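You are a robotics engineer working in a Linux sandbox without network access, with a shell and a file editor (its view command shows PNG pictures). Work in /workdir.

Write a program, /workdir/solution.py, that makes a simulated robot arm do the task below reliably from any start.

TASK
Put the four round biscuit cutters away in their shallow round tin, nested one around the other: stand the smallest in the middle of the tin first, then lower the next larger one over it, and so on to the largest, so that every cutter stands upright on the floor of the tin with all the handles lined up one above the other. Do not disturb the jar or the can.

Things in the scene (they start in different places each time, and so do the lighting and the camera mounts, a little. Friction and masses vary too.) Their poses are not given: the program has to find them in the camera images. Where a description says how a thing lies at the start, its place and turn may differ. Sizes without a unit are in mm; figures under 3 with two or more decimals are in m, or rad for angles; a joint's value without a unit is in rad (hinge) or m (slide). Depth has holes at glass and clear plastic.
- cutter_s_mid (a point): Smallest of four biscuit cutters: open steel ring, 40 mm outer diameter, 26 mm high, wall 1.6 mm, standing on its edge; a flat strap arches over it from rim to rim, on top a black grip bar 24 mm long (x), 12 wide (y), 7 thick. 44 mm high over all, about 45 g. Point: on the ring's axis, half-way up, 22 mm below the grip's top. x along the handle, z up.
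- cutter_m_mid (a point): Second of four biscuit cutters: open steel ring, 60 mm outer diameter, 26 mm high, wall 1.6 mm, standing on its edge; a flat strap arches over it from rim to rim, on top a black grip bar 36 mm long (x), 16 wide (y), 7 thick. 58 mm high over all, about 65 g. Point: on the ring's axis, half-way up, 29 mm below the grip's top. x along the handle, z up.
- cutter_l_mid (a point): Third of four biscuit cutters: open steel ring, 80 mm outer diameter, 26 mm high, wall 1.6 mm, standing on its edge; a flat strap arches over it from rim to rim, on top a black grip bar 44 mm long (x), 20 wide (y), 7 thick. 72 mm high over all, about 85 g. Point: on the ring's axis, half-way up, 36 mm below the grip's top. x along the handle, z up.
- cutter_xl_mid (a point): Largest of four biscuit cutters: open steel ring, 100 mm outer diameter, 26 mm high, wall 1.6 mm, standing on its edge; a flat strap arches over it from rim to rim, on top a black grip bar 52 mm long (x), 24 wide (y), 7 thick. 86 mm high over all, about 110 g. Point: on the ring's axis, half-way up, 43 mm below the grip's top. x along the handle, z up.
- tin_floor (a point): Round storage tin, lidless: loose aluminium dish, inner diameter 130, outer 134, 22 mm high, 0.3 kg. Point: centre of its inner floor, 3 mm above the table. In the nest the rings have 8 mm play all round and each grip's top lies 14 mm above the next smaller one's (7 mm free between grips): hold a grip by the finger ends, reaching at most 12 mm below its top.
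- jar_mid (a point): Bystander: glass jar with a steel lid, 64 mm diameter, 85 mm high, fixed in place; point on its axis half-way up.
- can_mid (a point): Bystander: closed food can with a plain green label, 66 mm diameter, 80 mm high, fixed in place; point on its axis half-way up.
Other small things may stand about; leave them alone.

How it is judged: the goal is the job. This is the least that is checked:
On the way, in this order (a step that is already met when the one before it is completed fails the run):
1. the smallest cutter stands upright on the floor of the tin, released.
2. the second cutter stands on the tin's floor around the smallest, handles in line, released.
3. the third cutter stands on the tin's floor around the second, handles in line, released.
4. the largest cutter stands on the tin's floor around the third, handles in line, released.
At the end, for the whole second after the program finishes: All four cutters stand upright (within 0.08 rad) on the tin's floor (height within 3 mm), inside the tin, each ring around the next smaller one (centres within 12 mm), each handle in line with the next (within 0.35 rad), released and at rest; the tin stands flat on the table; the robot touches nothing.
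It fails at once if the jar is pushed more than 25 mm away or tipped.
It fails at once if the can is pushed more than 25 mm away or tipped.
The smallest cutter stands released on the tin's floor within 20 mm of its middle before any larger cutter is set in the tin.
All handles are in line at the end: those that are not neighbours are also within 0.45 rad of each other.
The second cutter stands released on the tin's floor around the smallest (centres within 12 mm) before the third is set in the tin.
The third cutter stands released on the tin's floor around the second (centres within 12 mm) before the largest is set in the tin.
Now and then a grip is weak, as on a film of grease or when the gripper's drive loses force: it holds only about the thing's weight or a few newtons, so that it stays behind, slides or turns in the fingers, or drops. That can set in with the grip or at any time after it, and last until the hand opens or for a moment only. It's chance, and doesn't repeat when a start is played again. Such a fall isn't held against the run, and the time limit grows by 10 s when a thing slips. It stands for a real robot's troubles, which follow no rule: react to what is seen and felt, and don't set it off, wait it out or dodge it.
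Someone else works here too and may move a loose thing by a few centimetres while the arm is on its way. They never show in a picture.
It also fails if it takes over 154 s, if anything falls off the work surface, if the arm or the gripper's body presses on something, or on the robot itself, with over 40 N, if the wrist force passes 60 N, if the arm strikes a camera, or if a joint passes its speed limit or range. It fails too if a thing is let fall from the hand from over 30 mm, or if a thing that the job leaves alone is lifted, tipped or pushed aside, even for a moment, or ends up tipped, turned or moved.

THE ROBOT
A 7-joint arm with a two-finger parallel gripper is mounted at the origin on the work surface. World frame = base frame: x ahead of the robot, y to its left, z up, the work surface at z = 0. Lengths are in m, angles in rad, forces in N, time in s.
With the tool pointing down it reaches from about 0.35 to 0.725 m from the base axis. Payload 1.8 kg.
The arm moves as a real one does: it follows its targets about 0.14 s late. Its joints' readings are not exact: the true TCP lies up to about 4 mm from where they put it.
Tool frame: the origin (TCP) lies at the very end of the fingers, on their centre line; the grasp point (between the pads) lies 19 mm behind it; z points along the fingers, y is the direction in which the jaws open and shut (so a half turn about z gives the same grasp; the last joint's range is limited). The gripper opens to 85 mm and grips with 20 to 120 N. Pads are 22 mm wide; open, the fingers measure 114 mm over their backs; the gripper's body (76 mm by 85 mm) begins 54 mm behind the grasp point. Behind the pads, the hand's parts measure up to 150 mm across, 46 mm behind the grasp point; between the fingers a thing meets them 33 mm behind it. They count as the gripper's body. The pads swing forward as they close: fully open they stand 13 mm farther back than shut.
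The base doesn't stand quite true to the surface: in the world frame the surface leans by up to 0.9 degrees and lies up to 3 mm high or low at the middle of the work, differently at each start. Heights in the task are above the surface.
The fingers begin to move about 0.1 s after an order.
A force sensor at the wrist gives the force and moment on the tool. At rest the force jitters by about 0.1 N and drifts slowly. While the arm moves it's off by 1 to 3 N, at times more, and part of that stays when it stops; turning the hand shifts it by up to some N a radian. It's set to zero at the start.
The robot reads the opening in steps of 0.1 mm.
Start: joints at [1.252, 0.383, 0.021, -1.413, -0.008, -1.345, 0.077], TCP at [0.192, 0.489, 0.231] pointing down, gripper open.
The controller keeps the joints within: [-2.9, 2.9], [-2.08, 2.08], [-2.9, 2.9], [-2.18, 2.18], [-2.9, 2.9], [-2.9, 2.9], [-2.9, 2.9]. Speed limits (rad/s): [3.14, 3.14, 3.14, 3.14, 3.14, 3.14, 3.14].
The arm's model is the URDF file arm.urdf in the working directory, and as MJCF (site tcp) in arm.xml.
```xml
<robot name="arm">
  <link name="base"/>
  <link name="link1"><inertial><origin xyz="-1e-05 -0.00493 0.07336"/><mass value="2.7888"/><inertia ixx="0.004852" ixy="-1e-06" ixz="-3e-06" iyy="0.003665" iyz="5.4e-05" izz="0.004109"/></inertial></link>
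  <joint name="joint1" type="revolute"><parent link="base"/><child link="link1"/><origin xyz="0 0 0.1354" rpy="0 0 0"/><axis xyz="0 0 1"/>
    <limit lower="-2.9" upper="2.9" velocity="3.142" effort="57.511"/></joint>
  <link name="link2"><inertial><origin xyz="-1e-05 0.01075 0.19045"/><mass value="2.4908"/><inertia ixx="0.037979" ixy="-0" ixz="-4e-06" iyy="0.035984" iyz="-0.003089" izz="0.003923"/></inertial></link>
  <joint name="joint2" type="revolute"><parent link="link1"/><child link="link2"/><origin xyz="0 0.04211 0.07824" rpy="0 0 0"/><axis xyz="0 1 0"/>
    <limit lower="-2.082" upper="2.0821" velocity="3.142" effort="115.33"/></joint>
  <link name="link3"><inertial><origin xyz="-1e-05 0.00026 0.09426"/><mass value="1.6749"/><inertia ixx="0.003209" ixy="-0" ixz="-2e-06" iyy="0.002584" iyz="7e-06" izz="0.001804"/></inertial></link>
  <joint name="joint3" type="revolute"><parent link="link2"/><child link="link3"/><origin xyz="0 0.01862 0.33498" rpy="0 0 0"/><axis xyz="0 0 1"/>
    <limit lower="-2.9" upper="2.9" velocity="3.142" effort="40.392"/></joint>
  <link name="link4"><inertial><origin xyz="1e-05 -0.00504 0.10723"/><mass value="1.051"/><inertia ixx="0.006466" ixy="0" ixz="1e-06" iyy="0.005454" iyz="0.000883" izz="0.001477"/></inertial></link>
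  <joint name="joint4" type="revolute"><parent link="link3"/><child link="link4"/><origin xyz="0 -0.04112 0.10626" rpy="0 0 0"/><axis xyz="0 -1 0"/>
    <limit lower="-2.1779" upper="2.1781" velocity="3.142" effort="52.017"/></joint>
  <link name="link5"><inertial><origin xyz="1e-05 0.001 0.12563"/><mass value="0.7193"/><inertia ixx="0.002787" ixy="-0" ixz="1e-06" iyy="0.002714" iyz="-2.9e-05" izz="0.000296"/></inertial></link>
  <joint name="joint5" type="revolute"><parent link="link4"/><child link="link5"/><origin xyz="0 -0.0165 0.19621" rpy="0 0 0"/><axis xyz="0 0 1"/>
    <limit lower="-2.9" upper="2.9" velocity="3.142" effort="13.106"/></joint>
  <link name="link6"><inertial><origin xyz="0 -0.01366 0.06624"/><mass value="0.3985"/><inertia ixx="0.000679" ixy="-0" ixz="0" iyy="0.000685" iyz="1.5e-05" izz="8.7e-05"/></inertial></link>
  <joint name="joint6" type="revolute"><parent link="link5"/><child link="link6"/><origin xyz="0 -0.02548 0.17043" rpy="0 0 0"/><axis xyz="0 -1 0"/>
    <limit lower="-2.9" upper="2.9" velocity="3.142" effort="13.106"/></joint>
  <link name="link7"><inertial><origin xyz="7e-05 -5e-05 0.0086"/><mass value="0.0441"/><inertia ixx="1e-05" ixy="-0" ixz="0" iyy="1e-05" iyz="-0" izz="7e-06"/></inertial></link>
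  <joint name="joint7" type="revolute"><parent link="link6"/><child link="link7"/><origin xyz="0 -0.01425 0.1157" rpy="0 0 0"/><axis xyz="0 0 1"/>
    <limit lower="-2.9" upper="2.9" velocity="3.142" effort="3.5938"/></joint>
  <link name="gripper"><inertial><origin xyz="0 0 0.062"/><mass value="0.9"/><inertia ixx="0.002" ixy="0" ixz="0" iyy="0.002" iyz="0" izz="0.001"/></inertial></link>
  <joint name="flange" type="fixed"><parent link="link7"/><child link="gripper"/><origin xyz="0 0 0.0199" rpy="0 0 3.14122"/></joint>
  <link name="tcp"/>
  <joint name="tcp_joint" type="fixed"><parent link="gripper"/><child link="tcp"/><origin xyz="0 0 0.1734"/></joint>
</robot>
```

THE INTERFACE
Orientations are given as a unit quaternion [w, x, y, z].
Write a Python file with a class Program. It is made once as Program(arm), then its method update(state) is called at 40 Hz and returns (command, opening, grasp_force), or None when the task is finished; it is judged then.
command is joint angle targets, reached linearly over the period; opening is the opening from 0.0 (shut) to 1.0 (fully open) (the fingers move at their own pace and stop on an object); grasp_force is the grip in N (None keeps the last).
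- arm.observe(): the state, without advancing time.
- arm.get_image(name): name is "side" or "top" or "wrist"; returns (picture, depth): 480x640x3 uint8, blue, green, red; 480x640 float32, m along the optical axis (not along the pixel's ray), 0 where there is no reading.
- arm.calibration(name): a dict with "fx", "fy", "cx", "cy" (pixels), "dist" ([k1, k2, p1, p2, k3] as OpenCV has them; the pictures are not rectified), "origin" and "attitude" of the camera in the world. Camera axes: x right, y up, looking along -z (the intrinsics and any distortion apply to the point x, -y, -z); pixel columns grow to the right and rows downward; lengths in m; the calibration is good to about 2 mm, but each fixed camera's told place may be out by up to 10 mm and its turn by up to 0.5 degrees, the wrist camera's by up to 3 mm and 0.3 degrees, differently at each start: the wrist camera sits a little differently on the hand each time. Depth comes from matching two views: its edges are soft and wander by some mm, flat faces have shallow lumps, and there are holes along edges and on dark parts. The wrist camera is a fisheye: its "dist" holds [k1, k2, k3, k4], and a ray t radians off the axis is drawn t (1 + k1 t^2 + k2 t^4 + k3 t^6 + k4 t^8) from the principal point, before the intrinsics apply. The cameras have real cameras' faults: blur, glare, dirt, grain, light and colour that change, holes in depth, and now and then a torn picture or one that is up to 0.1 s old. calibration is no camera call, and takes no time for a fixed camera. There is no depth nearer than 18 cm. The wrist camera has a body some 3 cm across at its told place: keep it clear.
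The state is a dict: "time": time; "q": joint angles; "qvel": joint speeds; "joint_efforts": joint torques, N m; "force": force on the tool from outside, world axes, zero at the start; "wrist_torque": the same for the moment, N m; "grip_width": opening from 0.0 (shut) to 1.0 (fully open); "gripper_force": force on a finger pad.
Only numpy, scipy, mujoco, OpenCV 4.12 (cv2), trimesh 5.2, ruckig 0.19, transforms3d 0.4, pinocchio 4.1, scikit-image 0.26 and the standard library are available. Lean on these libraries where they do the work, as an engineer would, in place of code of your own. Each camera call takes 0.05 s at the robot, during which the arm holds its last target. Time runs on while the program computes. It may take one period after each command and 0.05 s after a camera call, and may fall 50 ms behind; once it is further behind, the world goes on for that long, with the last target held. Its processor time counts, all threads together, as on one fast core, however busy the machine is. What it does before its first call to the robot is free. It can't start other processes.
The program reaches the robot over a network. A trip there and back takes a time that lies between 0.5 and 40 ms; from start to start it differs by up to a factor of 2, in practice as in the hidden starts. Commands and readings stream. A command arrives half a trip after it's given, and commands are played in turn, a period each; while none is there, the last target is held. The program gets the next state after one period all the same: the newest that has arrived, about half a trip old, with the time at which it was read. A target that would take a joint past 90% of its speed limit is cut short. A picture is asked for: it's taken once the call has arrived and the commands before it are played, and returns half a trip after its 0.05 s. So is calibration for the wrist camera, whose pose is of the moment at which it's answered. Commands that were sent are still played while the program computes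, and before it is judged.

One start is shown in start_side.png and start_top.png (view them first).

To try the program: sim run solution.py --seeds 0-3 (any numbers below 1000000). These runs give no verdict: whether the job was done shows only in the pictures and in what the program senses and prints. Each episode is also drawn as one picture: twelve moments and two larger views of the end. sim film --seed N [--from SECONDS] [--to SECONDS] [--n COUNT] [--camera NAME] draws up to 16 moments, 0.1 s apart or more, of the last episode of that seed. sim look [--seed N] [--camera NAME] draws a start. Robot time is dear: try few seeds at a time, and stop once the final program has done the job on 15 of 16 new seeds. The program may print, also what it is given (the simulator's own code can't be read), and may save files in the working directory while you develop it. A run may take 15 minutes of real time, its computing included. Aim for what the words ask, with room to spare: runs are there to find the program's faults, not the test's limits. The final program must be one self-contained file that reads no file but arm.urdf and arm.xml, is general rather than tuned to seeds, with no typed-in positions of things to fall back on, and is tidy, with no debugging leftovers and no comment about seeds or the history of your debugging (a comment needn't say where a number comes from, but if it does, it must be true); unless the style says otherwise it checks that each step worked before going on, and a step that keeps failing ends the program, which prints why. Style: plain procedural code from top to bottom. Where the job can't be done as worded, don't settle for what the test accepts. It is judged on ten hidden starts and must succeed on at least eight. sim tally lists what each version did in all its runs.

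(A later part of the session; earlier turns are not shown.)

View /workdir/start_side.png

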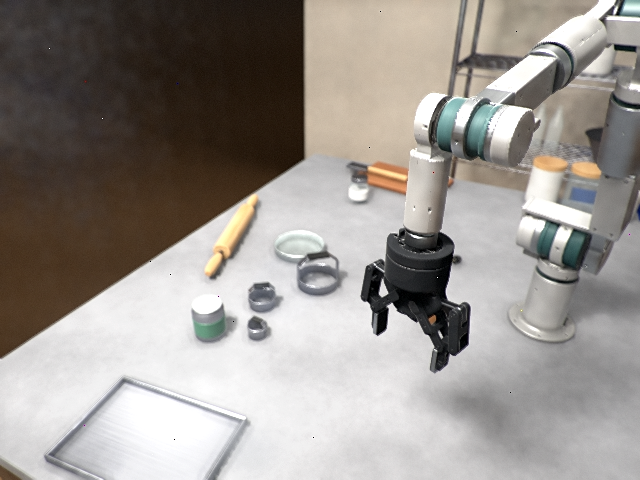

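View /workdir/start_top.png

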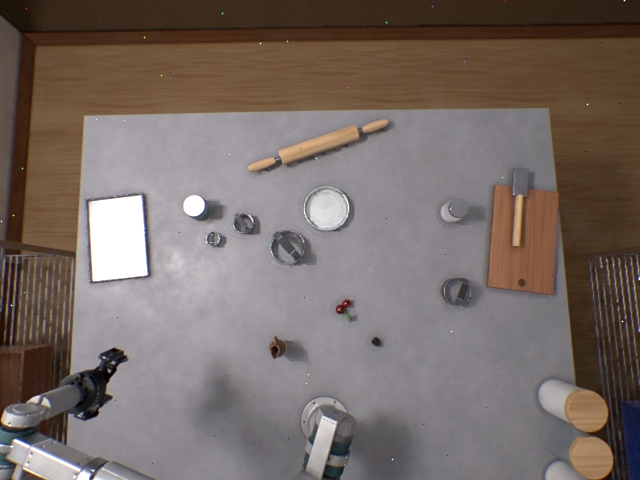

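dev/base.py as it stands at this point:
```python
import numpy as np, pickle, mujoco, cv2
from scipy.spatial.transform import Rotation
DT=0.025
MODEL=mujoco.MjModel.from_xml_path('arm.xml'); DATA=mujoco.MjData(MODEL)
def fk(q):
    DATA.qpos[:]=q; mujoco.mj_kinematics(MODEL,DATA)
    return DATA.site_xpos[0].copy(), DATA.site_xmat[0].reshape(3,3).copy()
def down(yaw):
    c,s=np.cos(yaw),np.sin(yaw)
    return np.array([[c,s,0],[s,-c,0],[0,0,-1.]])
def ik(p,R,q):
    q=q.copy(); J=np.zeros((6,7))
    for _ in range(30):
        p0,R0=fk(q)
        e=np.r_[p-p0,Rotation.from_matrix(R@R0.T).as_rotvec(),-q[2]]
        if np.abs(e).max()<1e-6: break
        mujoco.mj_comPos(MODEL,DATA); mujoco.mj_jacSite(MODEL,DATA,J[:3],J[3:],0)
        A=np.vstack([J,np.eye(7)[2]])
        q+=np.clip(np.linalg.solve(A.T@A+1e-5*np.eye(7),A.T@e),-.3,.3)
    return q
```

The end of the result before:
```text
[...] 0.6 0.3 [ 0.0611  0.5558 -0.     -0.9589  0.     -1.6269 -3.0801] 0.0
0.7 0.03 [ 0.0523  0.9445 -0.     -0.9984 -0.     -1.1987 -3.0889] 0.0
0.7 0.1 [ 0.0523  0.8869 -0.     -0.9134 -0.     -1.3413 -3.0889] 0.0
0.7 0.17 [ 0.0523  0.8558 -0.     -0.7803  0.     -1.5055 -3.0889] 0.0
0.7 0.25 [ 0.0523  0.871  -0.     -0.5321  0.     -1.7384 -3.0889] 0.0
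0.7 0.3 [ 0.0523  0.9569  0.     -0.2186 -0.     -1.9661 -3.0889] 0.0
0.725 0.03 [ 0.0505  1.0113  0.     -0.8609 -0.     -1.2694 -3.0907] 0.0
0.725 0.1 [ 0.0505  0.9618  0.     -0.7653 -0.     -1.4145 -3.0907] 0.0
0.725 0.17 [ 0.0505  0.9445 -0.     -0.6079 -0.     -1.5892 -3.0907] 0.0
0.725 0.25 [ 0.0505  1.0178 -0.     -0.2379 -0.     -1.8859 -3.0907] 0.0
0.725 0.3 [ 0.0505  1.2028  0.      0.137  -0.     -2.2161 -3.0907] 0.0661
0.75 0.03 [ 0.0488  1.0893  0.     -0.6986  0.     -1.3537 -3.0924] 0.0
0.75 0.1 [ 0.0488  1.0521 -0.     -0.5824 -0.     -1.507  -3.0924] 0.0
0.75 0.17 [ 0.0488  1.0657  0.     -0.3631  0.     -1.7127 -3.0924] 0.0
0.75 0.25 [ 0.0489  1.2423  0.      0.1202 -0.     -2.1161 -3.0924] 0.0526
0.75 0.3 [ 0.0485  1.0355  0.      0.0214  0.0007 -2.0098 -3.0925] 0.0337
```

```bash
cd /workdir; (cat dev/base.py; cat <<'E'
import time
def move(arm,q0,q1,T):
    n=int(T/DT)
    for i in range(1,n+1):
        s=i/n; s=s**3*(10-15*s+6*s*s)
        st=yield q0+(q1-q0)*s,1.0,None
        LOG.append((st,q0+(q1-q0)*s))
    for i in range(14):
        st=yield q1,1.0,None
        LOG.append((st,q1))
LOG=[]
def run(arm):
    q=arm.observe()['q']; out=[]
    top=(arm.calibration('top'),arm.get_image('top'))
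    for r,z,az,dy in [(.58,.27,.55,0),(.58,.27,0,0),(.58,.27,-.55,0),(.56,.13,-.5,0),(.56,.13,-.25,0),(.56,.13,0,0),(.56,.13,.25,0),(.56,.13,.5,0),(.47,.13,.45,0),(.47,.13,.15,0),(.47,.13,-.15,0),(.47,.13,-.45,0)]:
        q1=ik(np.array([r*np.cos(az),r*np.sin(az),z]),down(az+dy),q)
        yield from move(arm,q,q1,1.2); q=q1
        im=arm.get_image('wrist'); c=arm.calibration('wrist')
        out.append((c,im,arm.observe(),q))
    pickle.dump((top,out,LOG),open('data/s_%d.pkl'%(time.time()*10%1000000),'wb'))
class Program:
    def __init__(s,arm): s.g=run(arm); s.f=True
    def update(s,st):
        try:
            if s.f: s.f=False; return next(s.g)
            return s.g.send(st)
        except StopIteration: return None
E
) > dev/survey.py; sim run dev/survey.py --seeds 2-5; ls data
cat > dev/v1.py <<'E'
import pickle,glob,cv2,numpy as np,sys
for k,f in enumerate(sorted(glob.glob('data/s_*'))):
    top,out,log=pickle.load(open(f,'rb'))
    ims=[o[1][0] for o in out]
    cv2.imwrite(f'dev/s{k}.png',np.vstack([np.hstack(ims[i:i+3]) for i in (0,3,6,9)]))
E
python dev/v1.py
```

View /workdir/dev/s0.png

```text
seed 2: ran (20.66 s)
  peaks (forces smoothed over 0.04 s; joint_speed as a share of its limit): {'wrist_N': 2.08, 'joint_speed': 0.32}; upsets: ['cutter_s was moved 19 mm at 8.6 s']
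seed 3: ran (20.7 s, 0.05 s of it while the program computed)
  peaks (forces smoothed over 0.04 s; joint_speed as a share of its limit): {'wrist_N': 2.9, 'joint_speed': 0.31}; upsets: ['cutter_s was moved 25 mm at 0.8 s']
seed 4: ran (20.52 s)
  peaks (forces smoothed over 0.04 s; joint_speed as a share of its limit): {'wrist_N': 2.34, 'joint_speed': 0.32}
seed 5: ran (20.65 s)
  peaks (forces smoothed over 0.04 s; joint_speed as a share of its limit): {'wrist_N': 2.04, 'joint_speed': 0.32}
seed 2 drawn, picture: /workdir/pics/film_6_2.png
seed 3 drawn, picture: /workdir/pics/film_6_3.png
seed 4 drawn, picture: /workdir/pics/film_6_4.png
seed 5 drawn, picture: /workdir/pics/film_6_5.png
4 run
g0_72700.pkl
g0_72737.pkl
s_174095.pkl
s_174096.pkl
s_174119.pkl
s_174125.pkl
```

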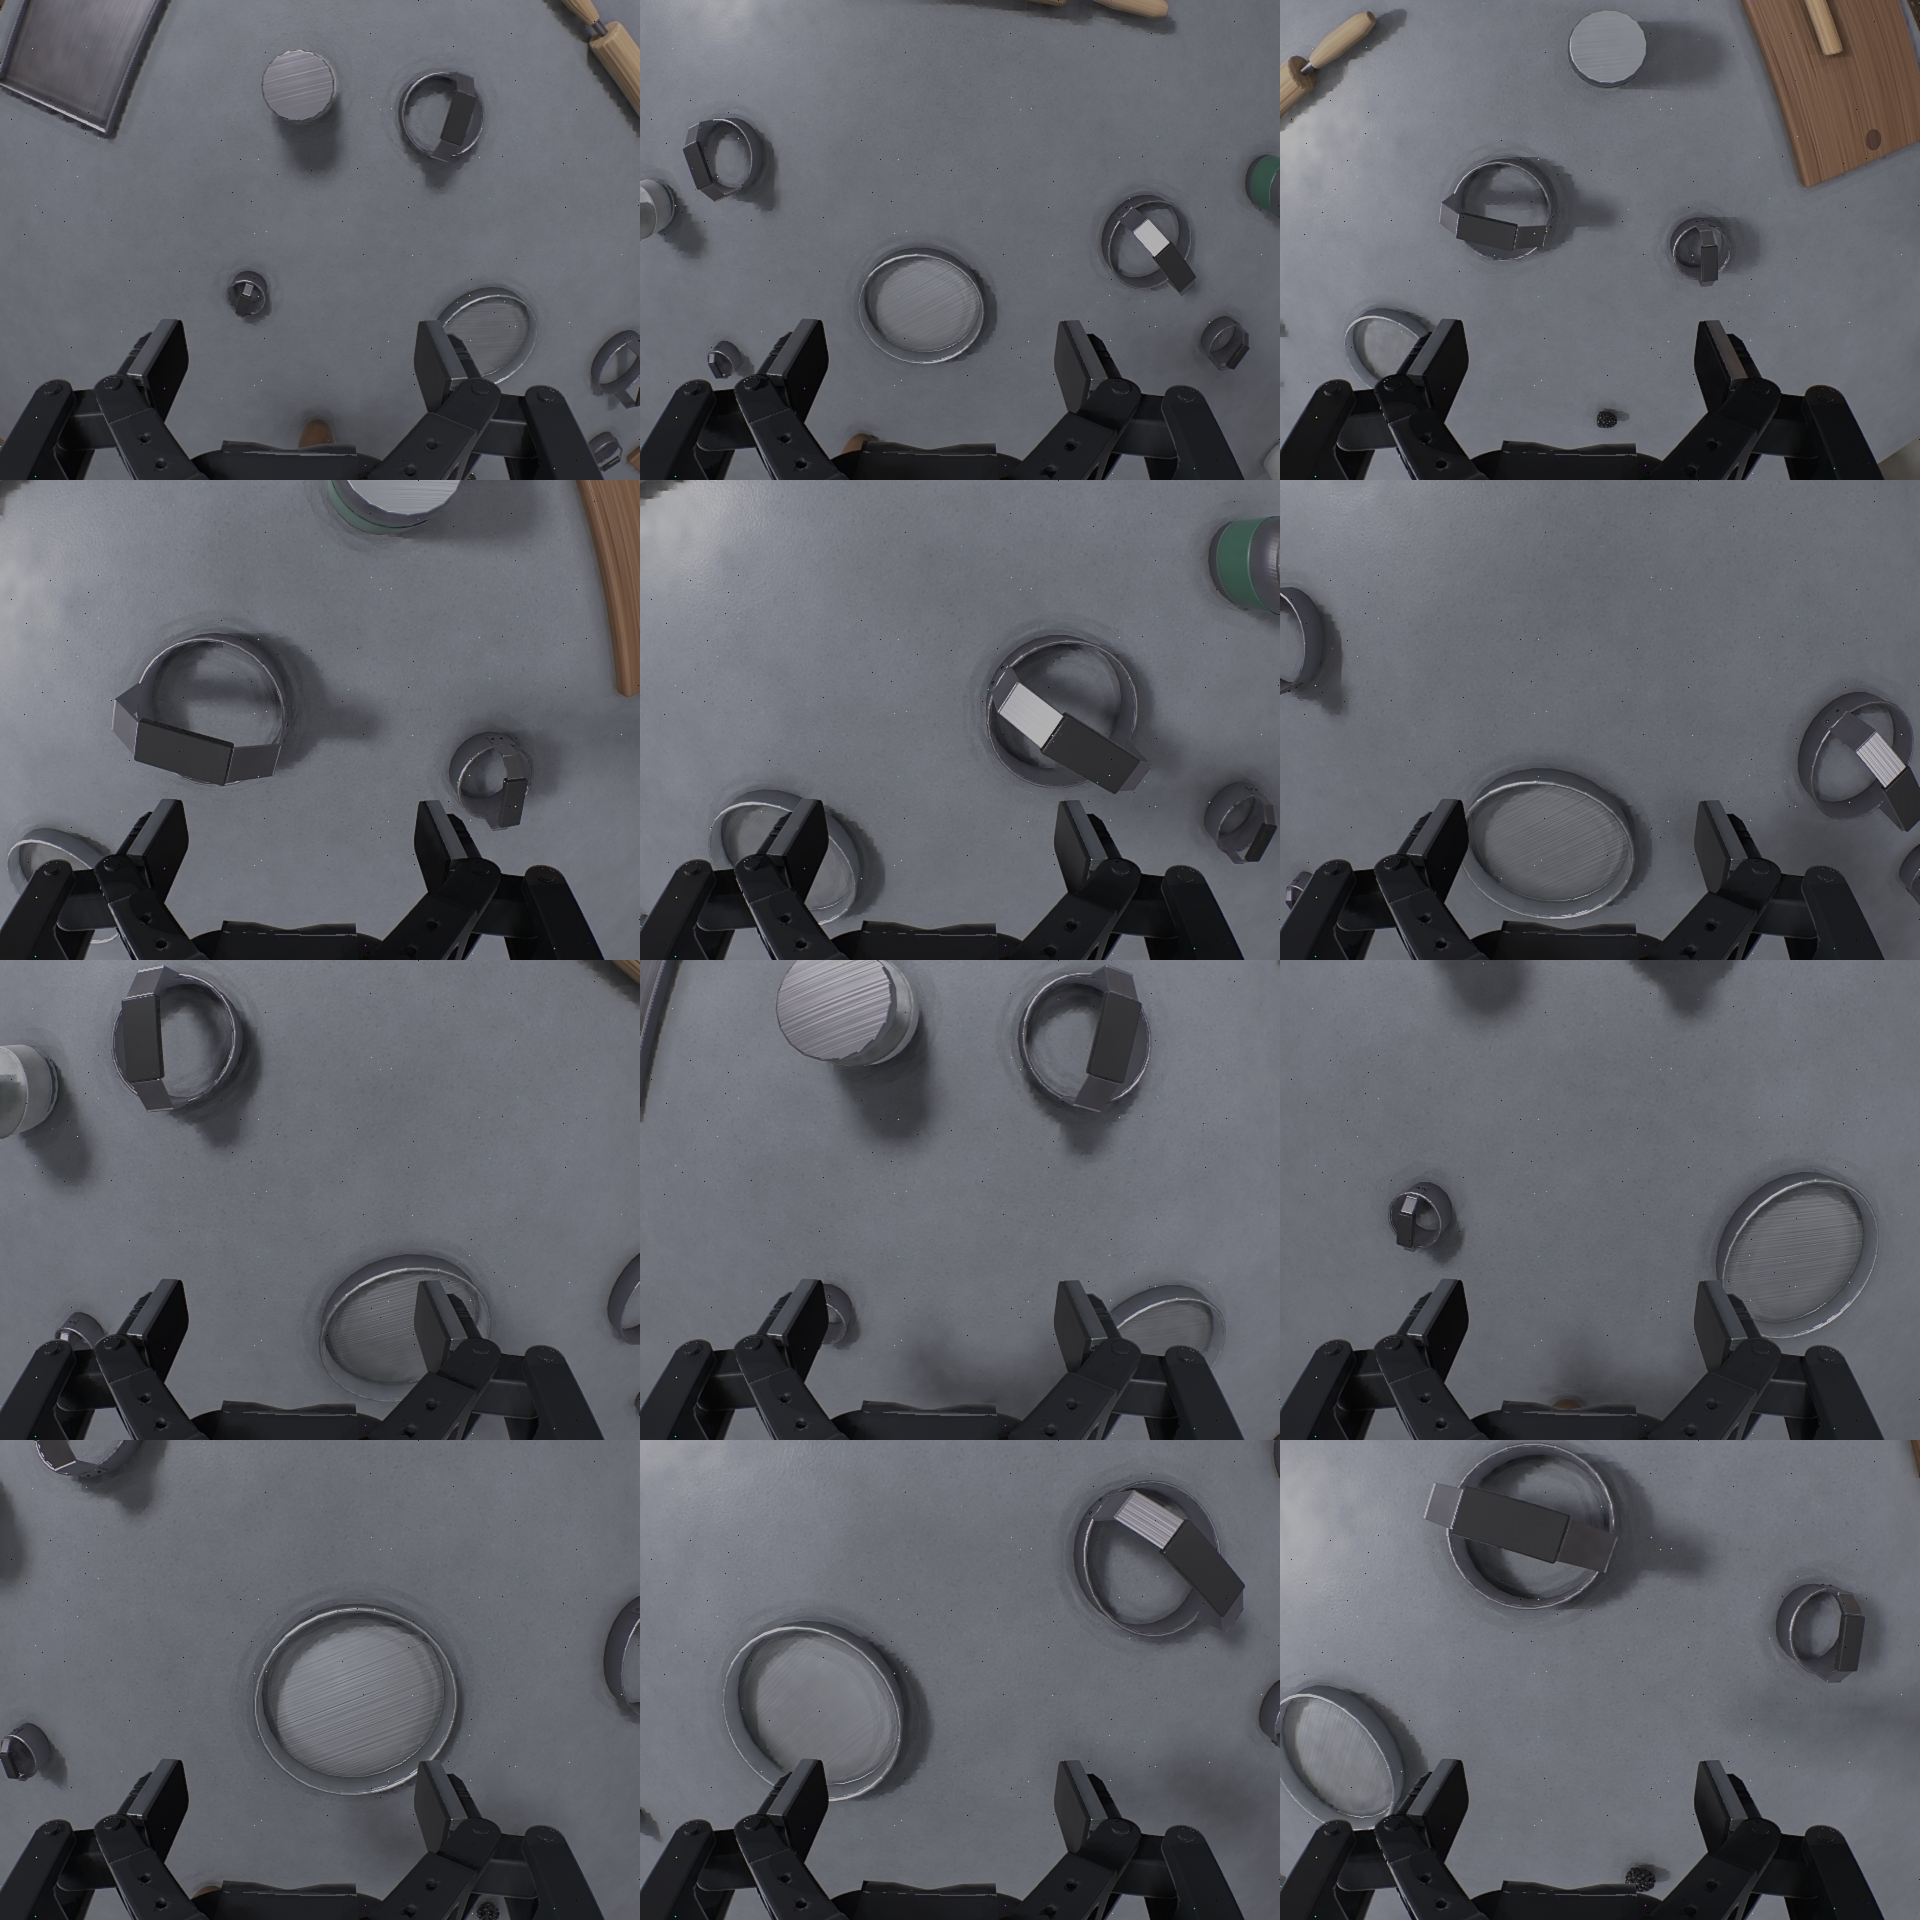

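```bash
cd /workdir; cat > dev/v2.py <<'E'
import pickle,glob,cv2,numpy as np,sys
sys.path.insert(0,'dev')
from base import *
np.set_printoptions(precision=4,suppress=True,linewidth=150)
def rays(c):
    u,v=np.meshgrid(np.arange(640.),np.arange(480.))
    K=np.array([[c['fx'],0,c['cx']],[0,c['fy'],c['cy']],[0,0,1]])
    xy=cv2.fisheye.undistortPoints(np.dstack([u,v]).reshape(-1,1,2),K,c['dist']).reshape(480,640,2)
    return np.dstack([xy[...,0],-xy[...,1],-np.ones((480,640))])
for k,f in enumerate(sorted(glob.glob('data/s_*'))):
    top,out,log=pickle.load(open(f,'rb'))
    r=rays(out[0][0]); ims=[]
    for c,(im,D),st,q in out:
        Rc=Rotation.from_quat(c['attitude'],scalar_first=True).as_matrix()
        P=(r*D[...,None])@Rc.T+c['origin']
        m=(D>0)&(abs(P[...,2])<.015)
        X=P[m][::7]
        for t in (.01,.004,.002,.002):
            A=np.c_[X[:,:2]-[.5,0],np.ones(len(X))]; w=np.linalg.lstsq(A,X[:,2],rcond=None)[0]; e=A@w-X[:,2]; X=X[abs(e)<t]
        H=P[...,2]-(P[...,:2]-[.5,0])@w[:2]-w[2]
        p,R=fk(st['q'])
        print(k,w,e.std().round(5),'mount',R.T@(c['origin']-p),'track',p-fk(q)[0], st['force'])
        C=cv2.applyColorMap(np.clip((H+.01)/.1*255,0,255).astype('u1'),cv2.COLORMAP_TURBO);C[D==0]=0
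        ims.append(C)
    cv2.imwrite(f'dev/h{k}.png',np.vstack([np.hstack(ims[i:i+3]) for i in (0,3,6,9)]))
E
python dev/v2.py
```

View /workdir/dev/h0.png

View /workdir/dev/s2.png

```text
0 [ 0.0169  0.0083 -0.0013] 0.00084 mount [ 0.0842  0.0091 -0.144 ] track [-0.0017  0.0027 -0.0001] [-1.0472  0.2425 -0.645 ]
0 [ 0.0182  0.0057 -0.0003] 0.00086 mount [ 0.0842  0.0091 -0.144 ] track [ 0.0001  0.0004 -0.    ] [-0.4211 -0.2201 -0.4702]
0 [0.0198 0.0054 0.0002] 0.00085 mount [ 0.0842  0.0091 -0.144 ] track [ 0.0023  0.0035 -0.0001] [-0.0657  0.3878 -0.2216]
0 [ 0.018   0.0036 -0.0002] 0.00073 mount [ 0.0842  0.009  -0.144 ] track [ 0.0001 -0.0002  0.0002] [-0.3907 -0.1925  0.0942]
0 [ 0.0181  0.0045 -0.0001] 0.00072 mount [ 0.0842  0.0091 -0.1439] track [-0.0002 -0.0005 -0.    ] [-0.3233 -0.3355 -0.3673]
0 [ 0.0174  0.005  -0.    ] 0.00077 mount [ 0.0842  0.0091 -0.144 ] track [ 0.     -0.0001 -0.0001] [-0.6747 -0.282  -0.2989]
0 [ 0.0173  0.0063 -0.0004] 0.00073 mount [ 0.0842  0.0091 -0.144 ] track [ 0.0002 -0.0009 -0.0001] [-0.3406 -0.2931 -0.701 ]
0 [ 0.017   0.007  -0.0007] 0.00072 mount [ 0.0842  0.0091 -0.144 ] track [ 0.0008 -0.0015 -0.0001] [-0.1231  0.2515 -0.7091]
0 [ 0.0172  0.007  -0.0004] 0.00075 mount [ 0.0842  0.009  -0.144 ] track [0.001  0.0003 0.0001] [-0.2205  0.0953 -0.777 ]
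0 [ 0.0177  0.0066 -0.0001] 0.00076 mount [ 0.0842  0.0091 -0.144 ] track [-0.0002 -0.0001 -0.0001] [-0.2015 -0.3525 -0.4655]
0 [0.0182 0.0052 0.0002] 0.00076 mount [ 0.0842  0.0091 -0.144 ] track [-0.      0.0008 -0.0001] [-0.3668  0.3191 -0.3783]
0 [0.0192 0.0061 0.0006] 0.00075 mount [ 0.0842  0.0091 -0.1439] track [ 0.0009  0.0025 -0.0001] [ 0.1995 -0.0284  0.1799]
1 [-0.0063 -0.0008  0.0023] 0.00085 mount [ 0.0842  0.0091 -0.144 ] track [-0.001   0.002  -0.0003] [ 0.2172 -0.1658 -0.2564]
1 [-0.0072  0.0017  0.0021] 0.00085 mount [ 0.0842  0.009  -0.144 ] track [-0.0002  0.0026 -0.0006] [ 0.5666  1.2466 -1.0999]
1 [-0.0056  0.0008  0.0034] 0.00084 mount [ 0.0842  0.0088 -0.1441] track [ 0.0007  0.0014 -0.0007] [ 0.9563  1.2519 -0.3451]
1 [-0.006  -0.0042  0.0024] 0.00071 mount [ 0.0842  0.0091 -0.144 ] track [ 0.     -0.0002  0.0002] [0.7886 0.5225 0.5729]
1 [-0.0059 -0.0026  0.0028] 0.00076 mount [ 0.0842  0.0091 -0.144 ] track [-0.0003 -0.0018 -0.    ] [ 0.8631  1.3504 -0.0031]
1 [-0.0056 -0.0022  0.0027] 0.00077 mount [ 0.0842  0.0091 -0.144 ] track [-0.0001 -0.0006 -0.0001] [0.7068 0.4139 0.6565]
1 [-0.0055 -0.0023  0.0028] 0.00077 mount [ 0.0842  0.009  -0.144 ] track [ 0.0002 -0.0005 -0.0001] [0.1464 0.8406 0.4728]
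1 [-0.0057 -0.0019  0.0028] 0.00075 mount [ 0.0842  0.009  -0.1439] track [-0.      0.0001 -0.0001] [0.5351 0.3605 0.3671]
1 [-0.0049 -0.0011  0.0029] 0.00077 mount [ 0.0842  0.0091 -0.144 ] track [ 0.0001 -0.0003 -0.    ] [0.5473 0.7752 0.4649]
1 [-0.0041 -0.0018  0.0031] 0.00081 mount [ 0.0842  0.0091 -0.144 ] track [-0.      0.0003  0.    ] [0.0906 0.5071 0.4033]
1 [-0.0044 -0.0021  0.0031] 0.0008 mount [ 0.0842  0.0091 -0.144 ] track [ 0.0001  0.0005 -0.    ] [0.7702 0.9515 0.1942]
1 [-0.0057 -0.0035  0.0029] 0.00071 mount [ 0.0842  0.0091 -0.144 ] track [-0.0003 -0.0001 -0.    ] [0.6768 0.9822 0.2878]
2 [0.0066 0.0126 0.0006] 0.00087 mount [ 0.0842  0.0091 -0.144 ] track [-0.0008  0.0014 -0.    ] [ 0.5539 -0.4969 -0.3205]
2 [ 0.0052  0.0155 -0.0002] 0.00084 mount [ 0.0842  0.0091 -0.1439] track [ 0.0001  0.0038 -0.0003] [0.4146 0.9073 0.154 ]
2 [0.0057 0.0137 0.0004] 0.00084 mount [ 0.0842  0.0091 -0.144 ] track [ 0.0011  0.0018 -0.0004] [ 0.5291  0.41   -0.5204]
2 [ 0.0033  0.0086 -0.001 ] 0.00072 mount [ 0.0842  0.0091 -0.144 ] track [ 0.     -0.0003  0.0003] [ 0.7614 -0.3542  0.0819]
2 [ 0.004   0.0101 -0.0005] 0.00072 mount [ 0.0842  0.0091 -0.144 ] track [-0.     -0.0005 -0.    ] [ 0.7668 -0.325   0.0913]
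2 [ 0.0048  0.0106 -0.0002] 0.00072 mount [ 0.0842  0.0091 -0.144 ] track [ 0.     -0.0001 -0.0001] [ 0.7691 -0.362   0.1197]
2 [ 0.0048  0.0129 -0.0002] 0.00072 mount [ 0.0842  0.0091 -0.144 ] track [-0.     -0.0005 -0.0001] [ 0.8401 -0.1888 -0.149 ]
2 [ 0.005   0.0138 -0.    ] 0.00077 mount [ 0.0842  0.0091 -0.144 ] track [-0.     -0.0001 -0.0001] [ 0.3596 -0.3549  0.2346]
2 [0.0053 0.015  0.0001] 0.00076 mount [ 0.0842  0.009  -0.144 ] track [ 0.0001 -0.0003 -0.    ] [ 0.5148 -0.0231 -0.0073]
2 [ 0.004   0.0142 -0.0001] 0.00071 mount [ 0.0842  0.009  -0.144 ] track [-0.0005  0.0031 -0.0001] [ 0.2662  0.0292 -0.4696]
2 [0.0039 0.0088 0.0001] 0.00072 mount [ 0.0842  0.0091 -0.144 ] track [-0.0002  0.0014  0.0001] [ 0.774  -0.6332 -0.1812]
2 [ 0.0021  0.0054 -0.001 ] 0.00072 mount [ 0.0842  0.0091 -0.144 ] track [0.0007 0.0012 0.0001] [ 0.8159 -0.8521 -0.0127]
3 [ 0.0101  0.0083 -0.    ] 0.00084 mount [ 0.0842  0.0091 -0.144 ] track [-0.0009  0.0015 -0.0001] [-0.3763 -0.8084 -0.199 ]
3 [ 0.0076  0.0089 -0.0011] 0.00084 mount [ 0.0842  0.0091 -0.144 ] track [ 0.0001  0.0031 -0.0001] [ 0.1495  0.0073 -0.0524]
3 [ 0.0075  0.0093 -0.0013] 0.00085 mount [ 0.0842  0.0091 -0.144 ] track [ 0.0012  0.0018 -0.0003] [ 0.3981  0.0965 -0.2024]
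3 [ 0.006   0.0029 -0.0021] 0.00082 mount [ 0.0842  0.009  -0.1439] track [ 0.     -0.0003  0.0002] [-0.0937 -0.5334 -0.0005]
3 [ 0.0065  0.0056 -0.001 ] 0.00072 mount [ 0.0842  0.0091 -0.144 ] track [ 0.0001 -0.0005 -0.0001] [-0.389  -0.3151  0.3559]
3 [ 0.0074  0.0064 -0.0005] 0.00072 mount [ 0.0842  0.0091 -0.144 ] track [-0.0001 -0.     -0.0002] [-0.3857 -0.4405  0.2862]
3 [ 0.0082  0.0077 -0.    ] 0.00072 mount [ 0.0842  0.0091 -0.1439] track [ 0.     -0.0008 -0.0001] [-0.0153 -0.6574  0.3891]
3 [0.0088 0.0092 0.0002] 0.00072 mount [ 0.0842  0.0091 -0.1439] track [-0.     -0.0001 -0.0002] [-0.3019 -0.6068 -0.0494]
3 [0.0092 0.0102 0.0003] 0.00072 mount [ 0.0842  0.0091 -0.144 ] track [ 0.0004 -0.     -0.    ] [ 0.0084  0.0351 -0.2255]
3 [0.0081 0.0052 0.0004] 0.00072 mount [ 0.0842  0.0091 -0.144 ] track [-0.0003  0.002   0.    ] [-0.4142 -0.3653  0.0417]
3 [ 0.0057  0.0046 -0.0005] 0.00071 mount [ 0.0842  0.0091 -0.144 ] track [-0.      0.0022 -0.    ] [-0.2945 -0.7603 -0.1391]
3 [ 0.0035  0.0024 -0.0017] 0.00073 mount [ 0.0842  0.009  -0.144 ] track [0.0004 0.0017 0.    ] [-0.2972 -0.7575 -0.0765]
```

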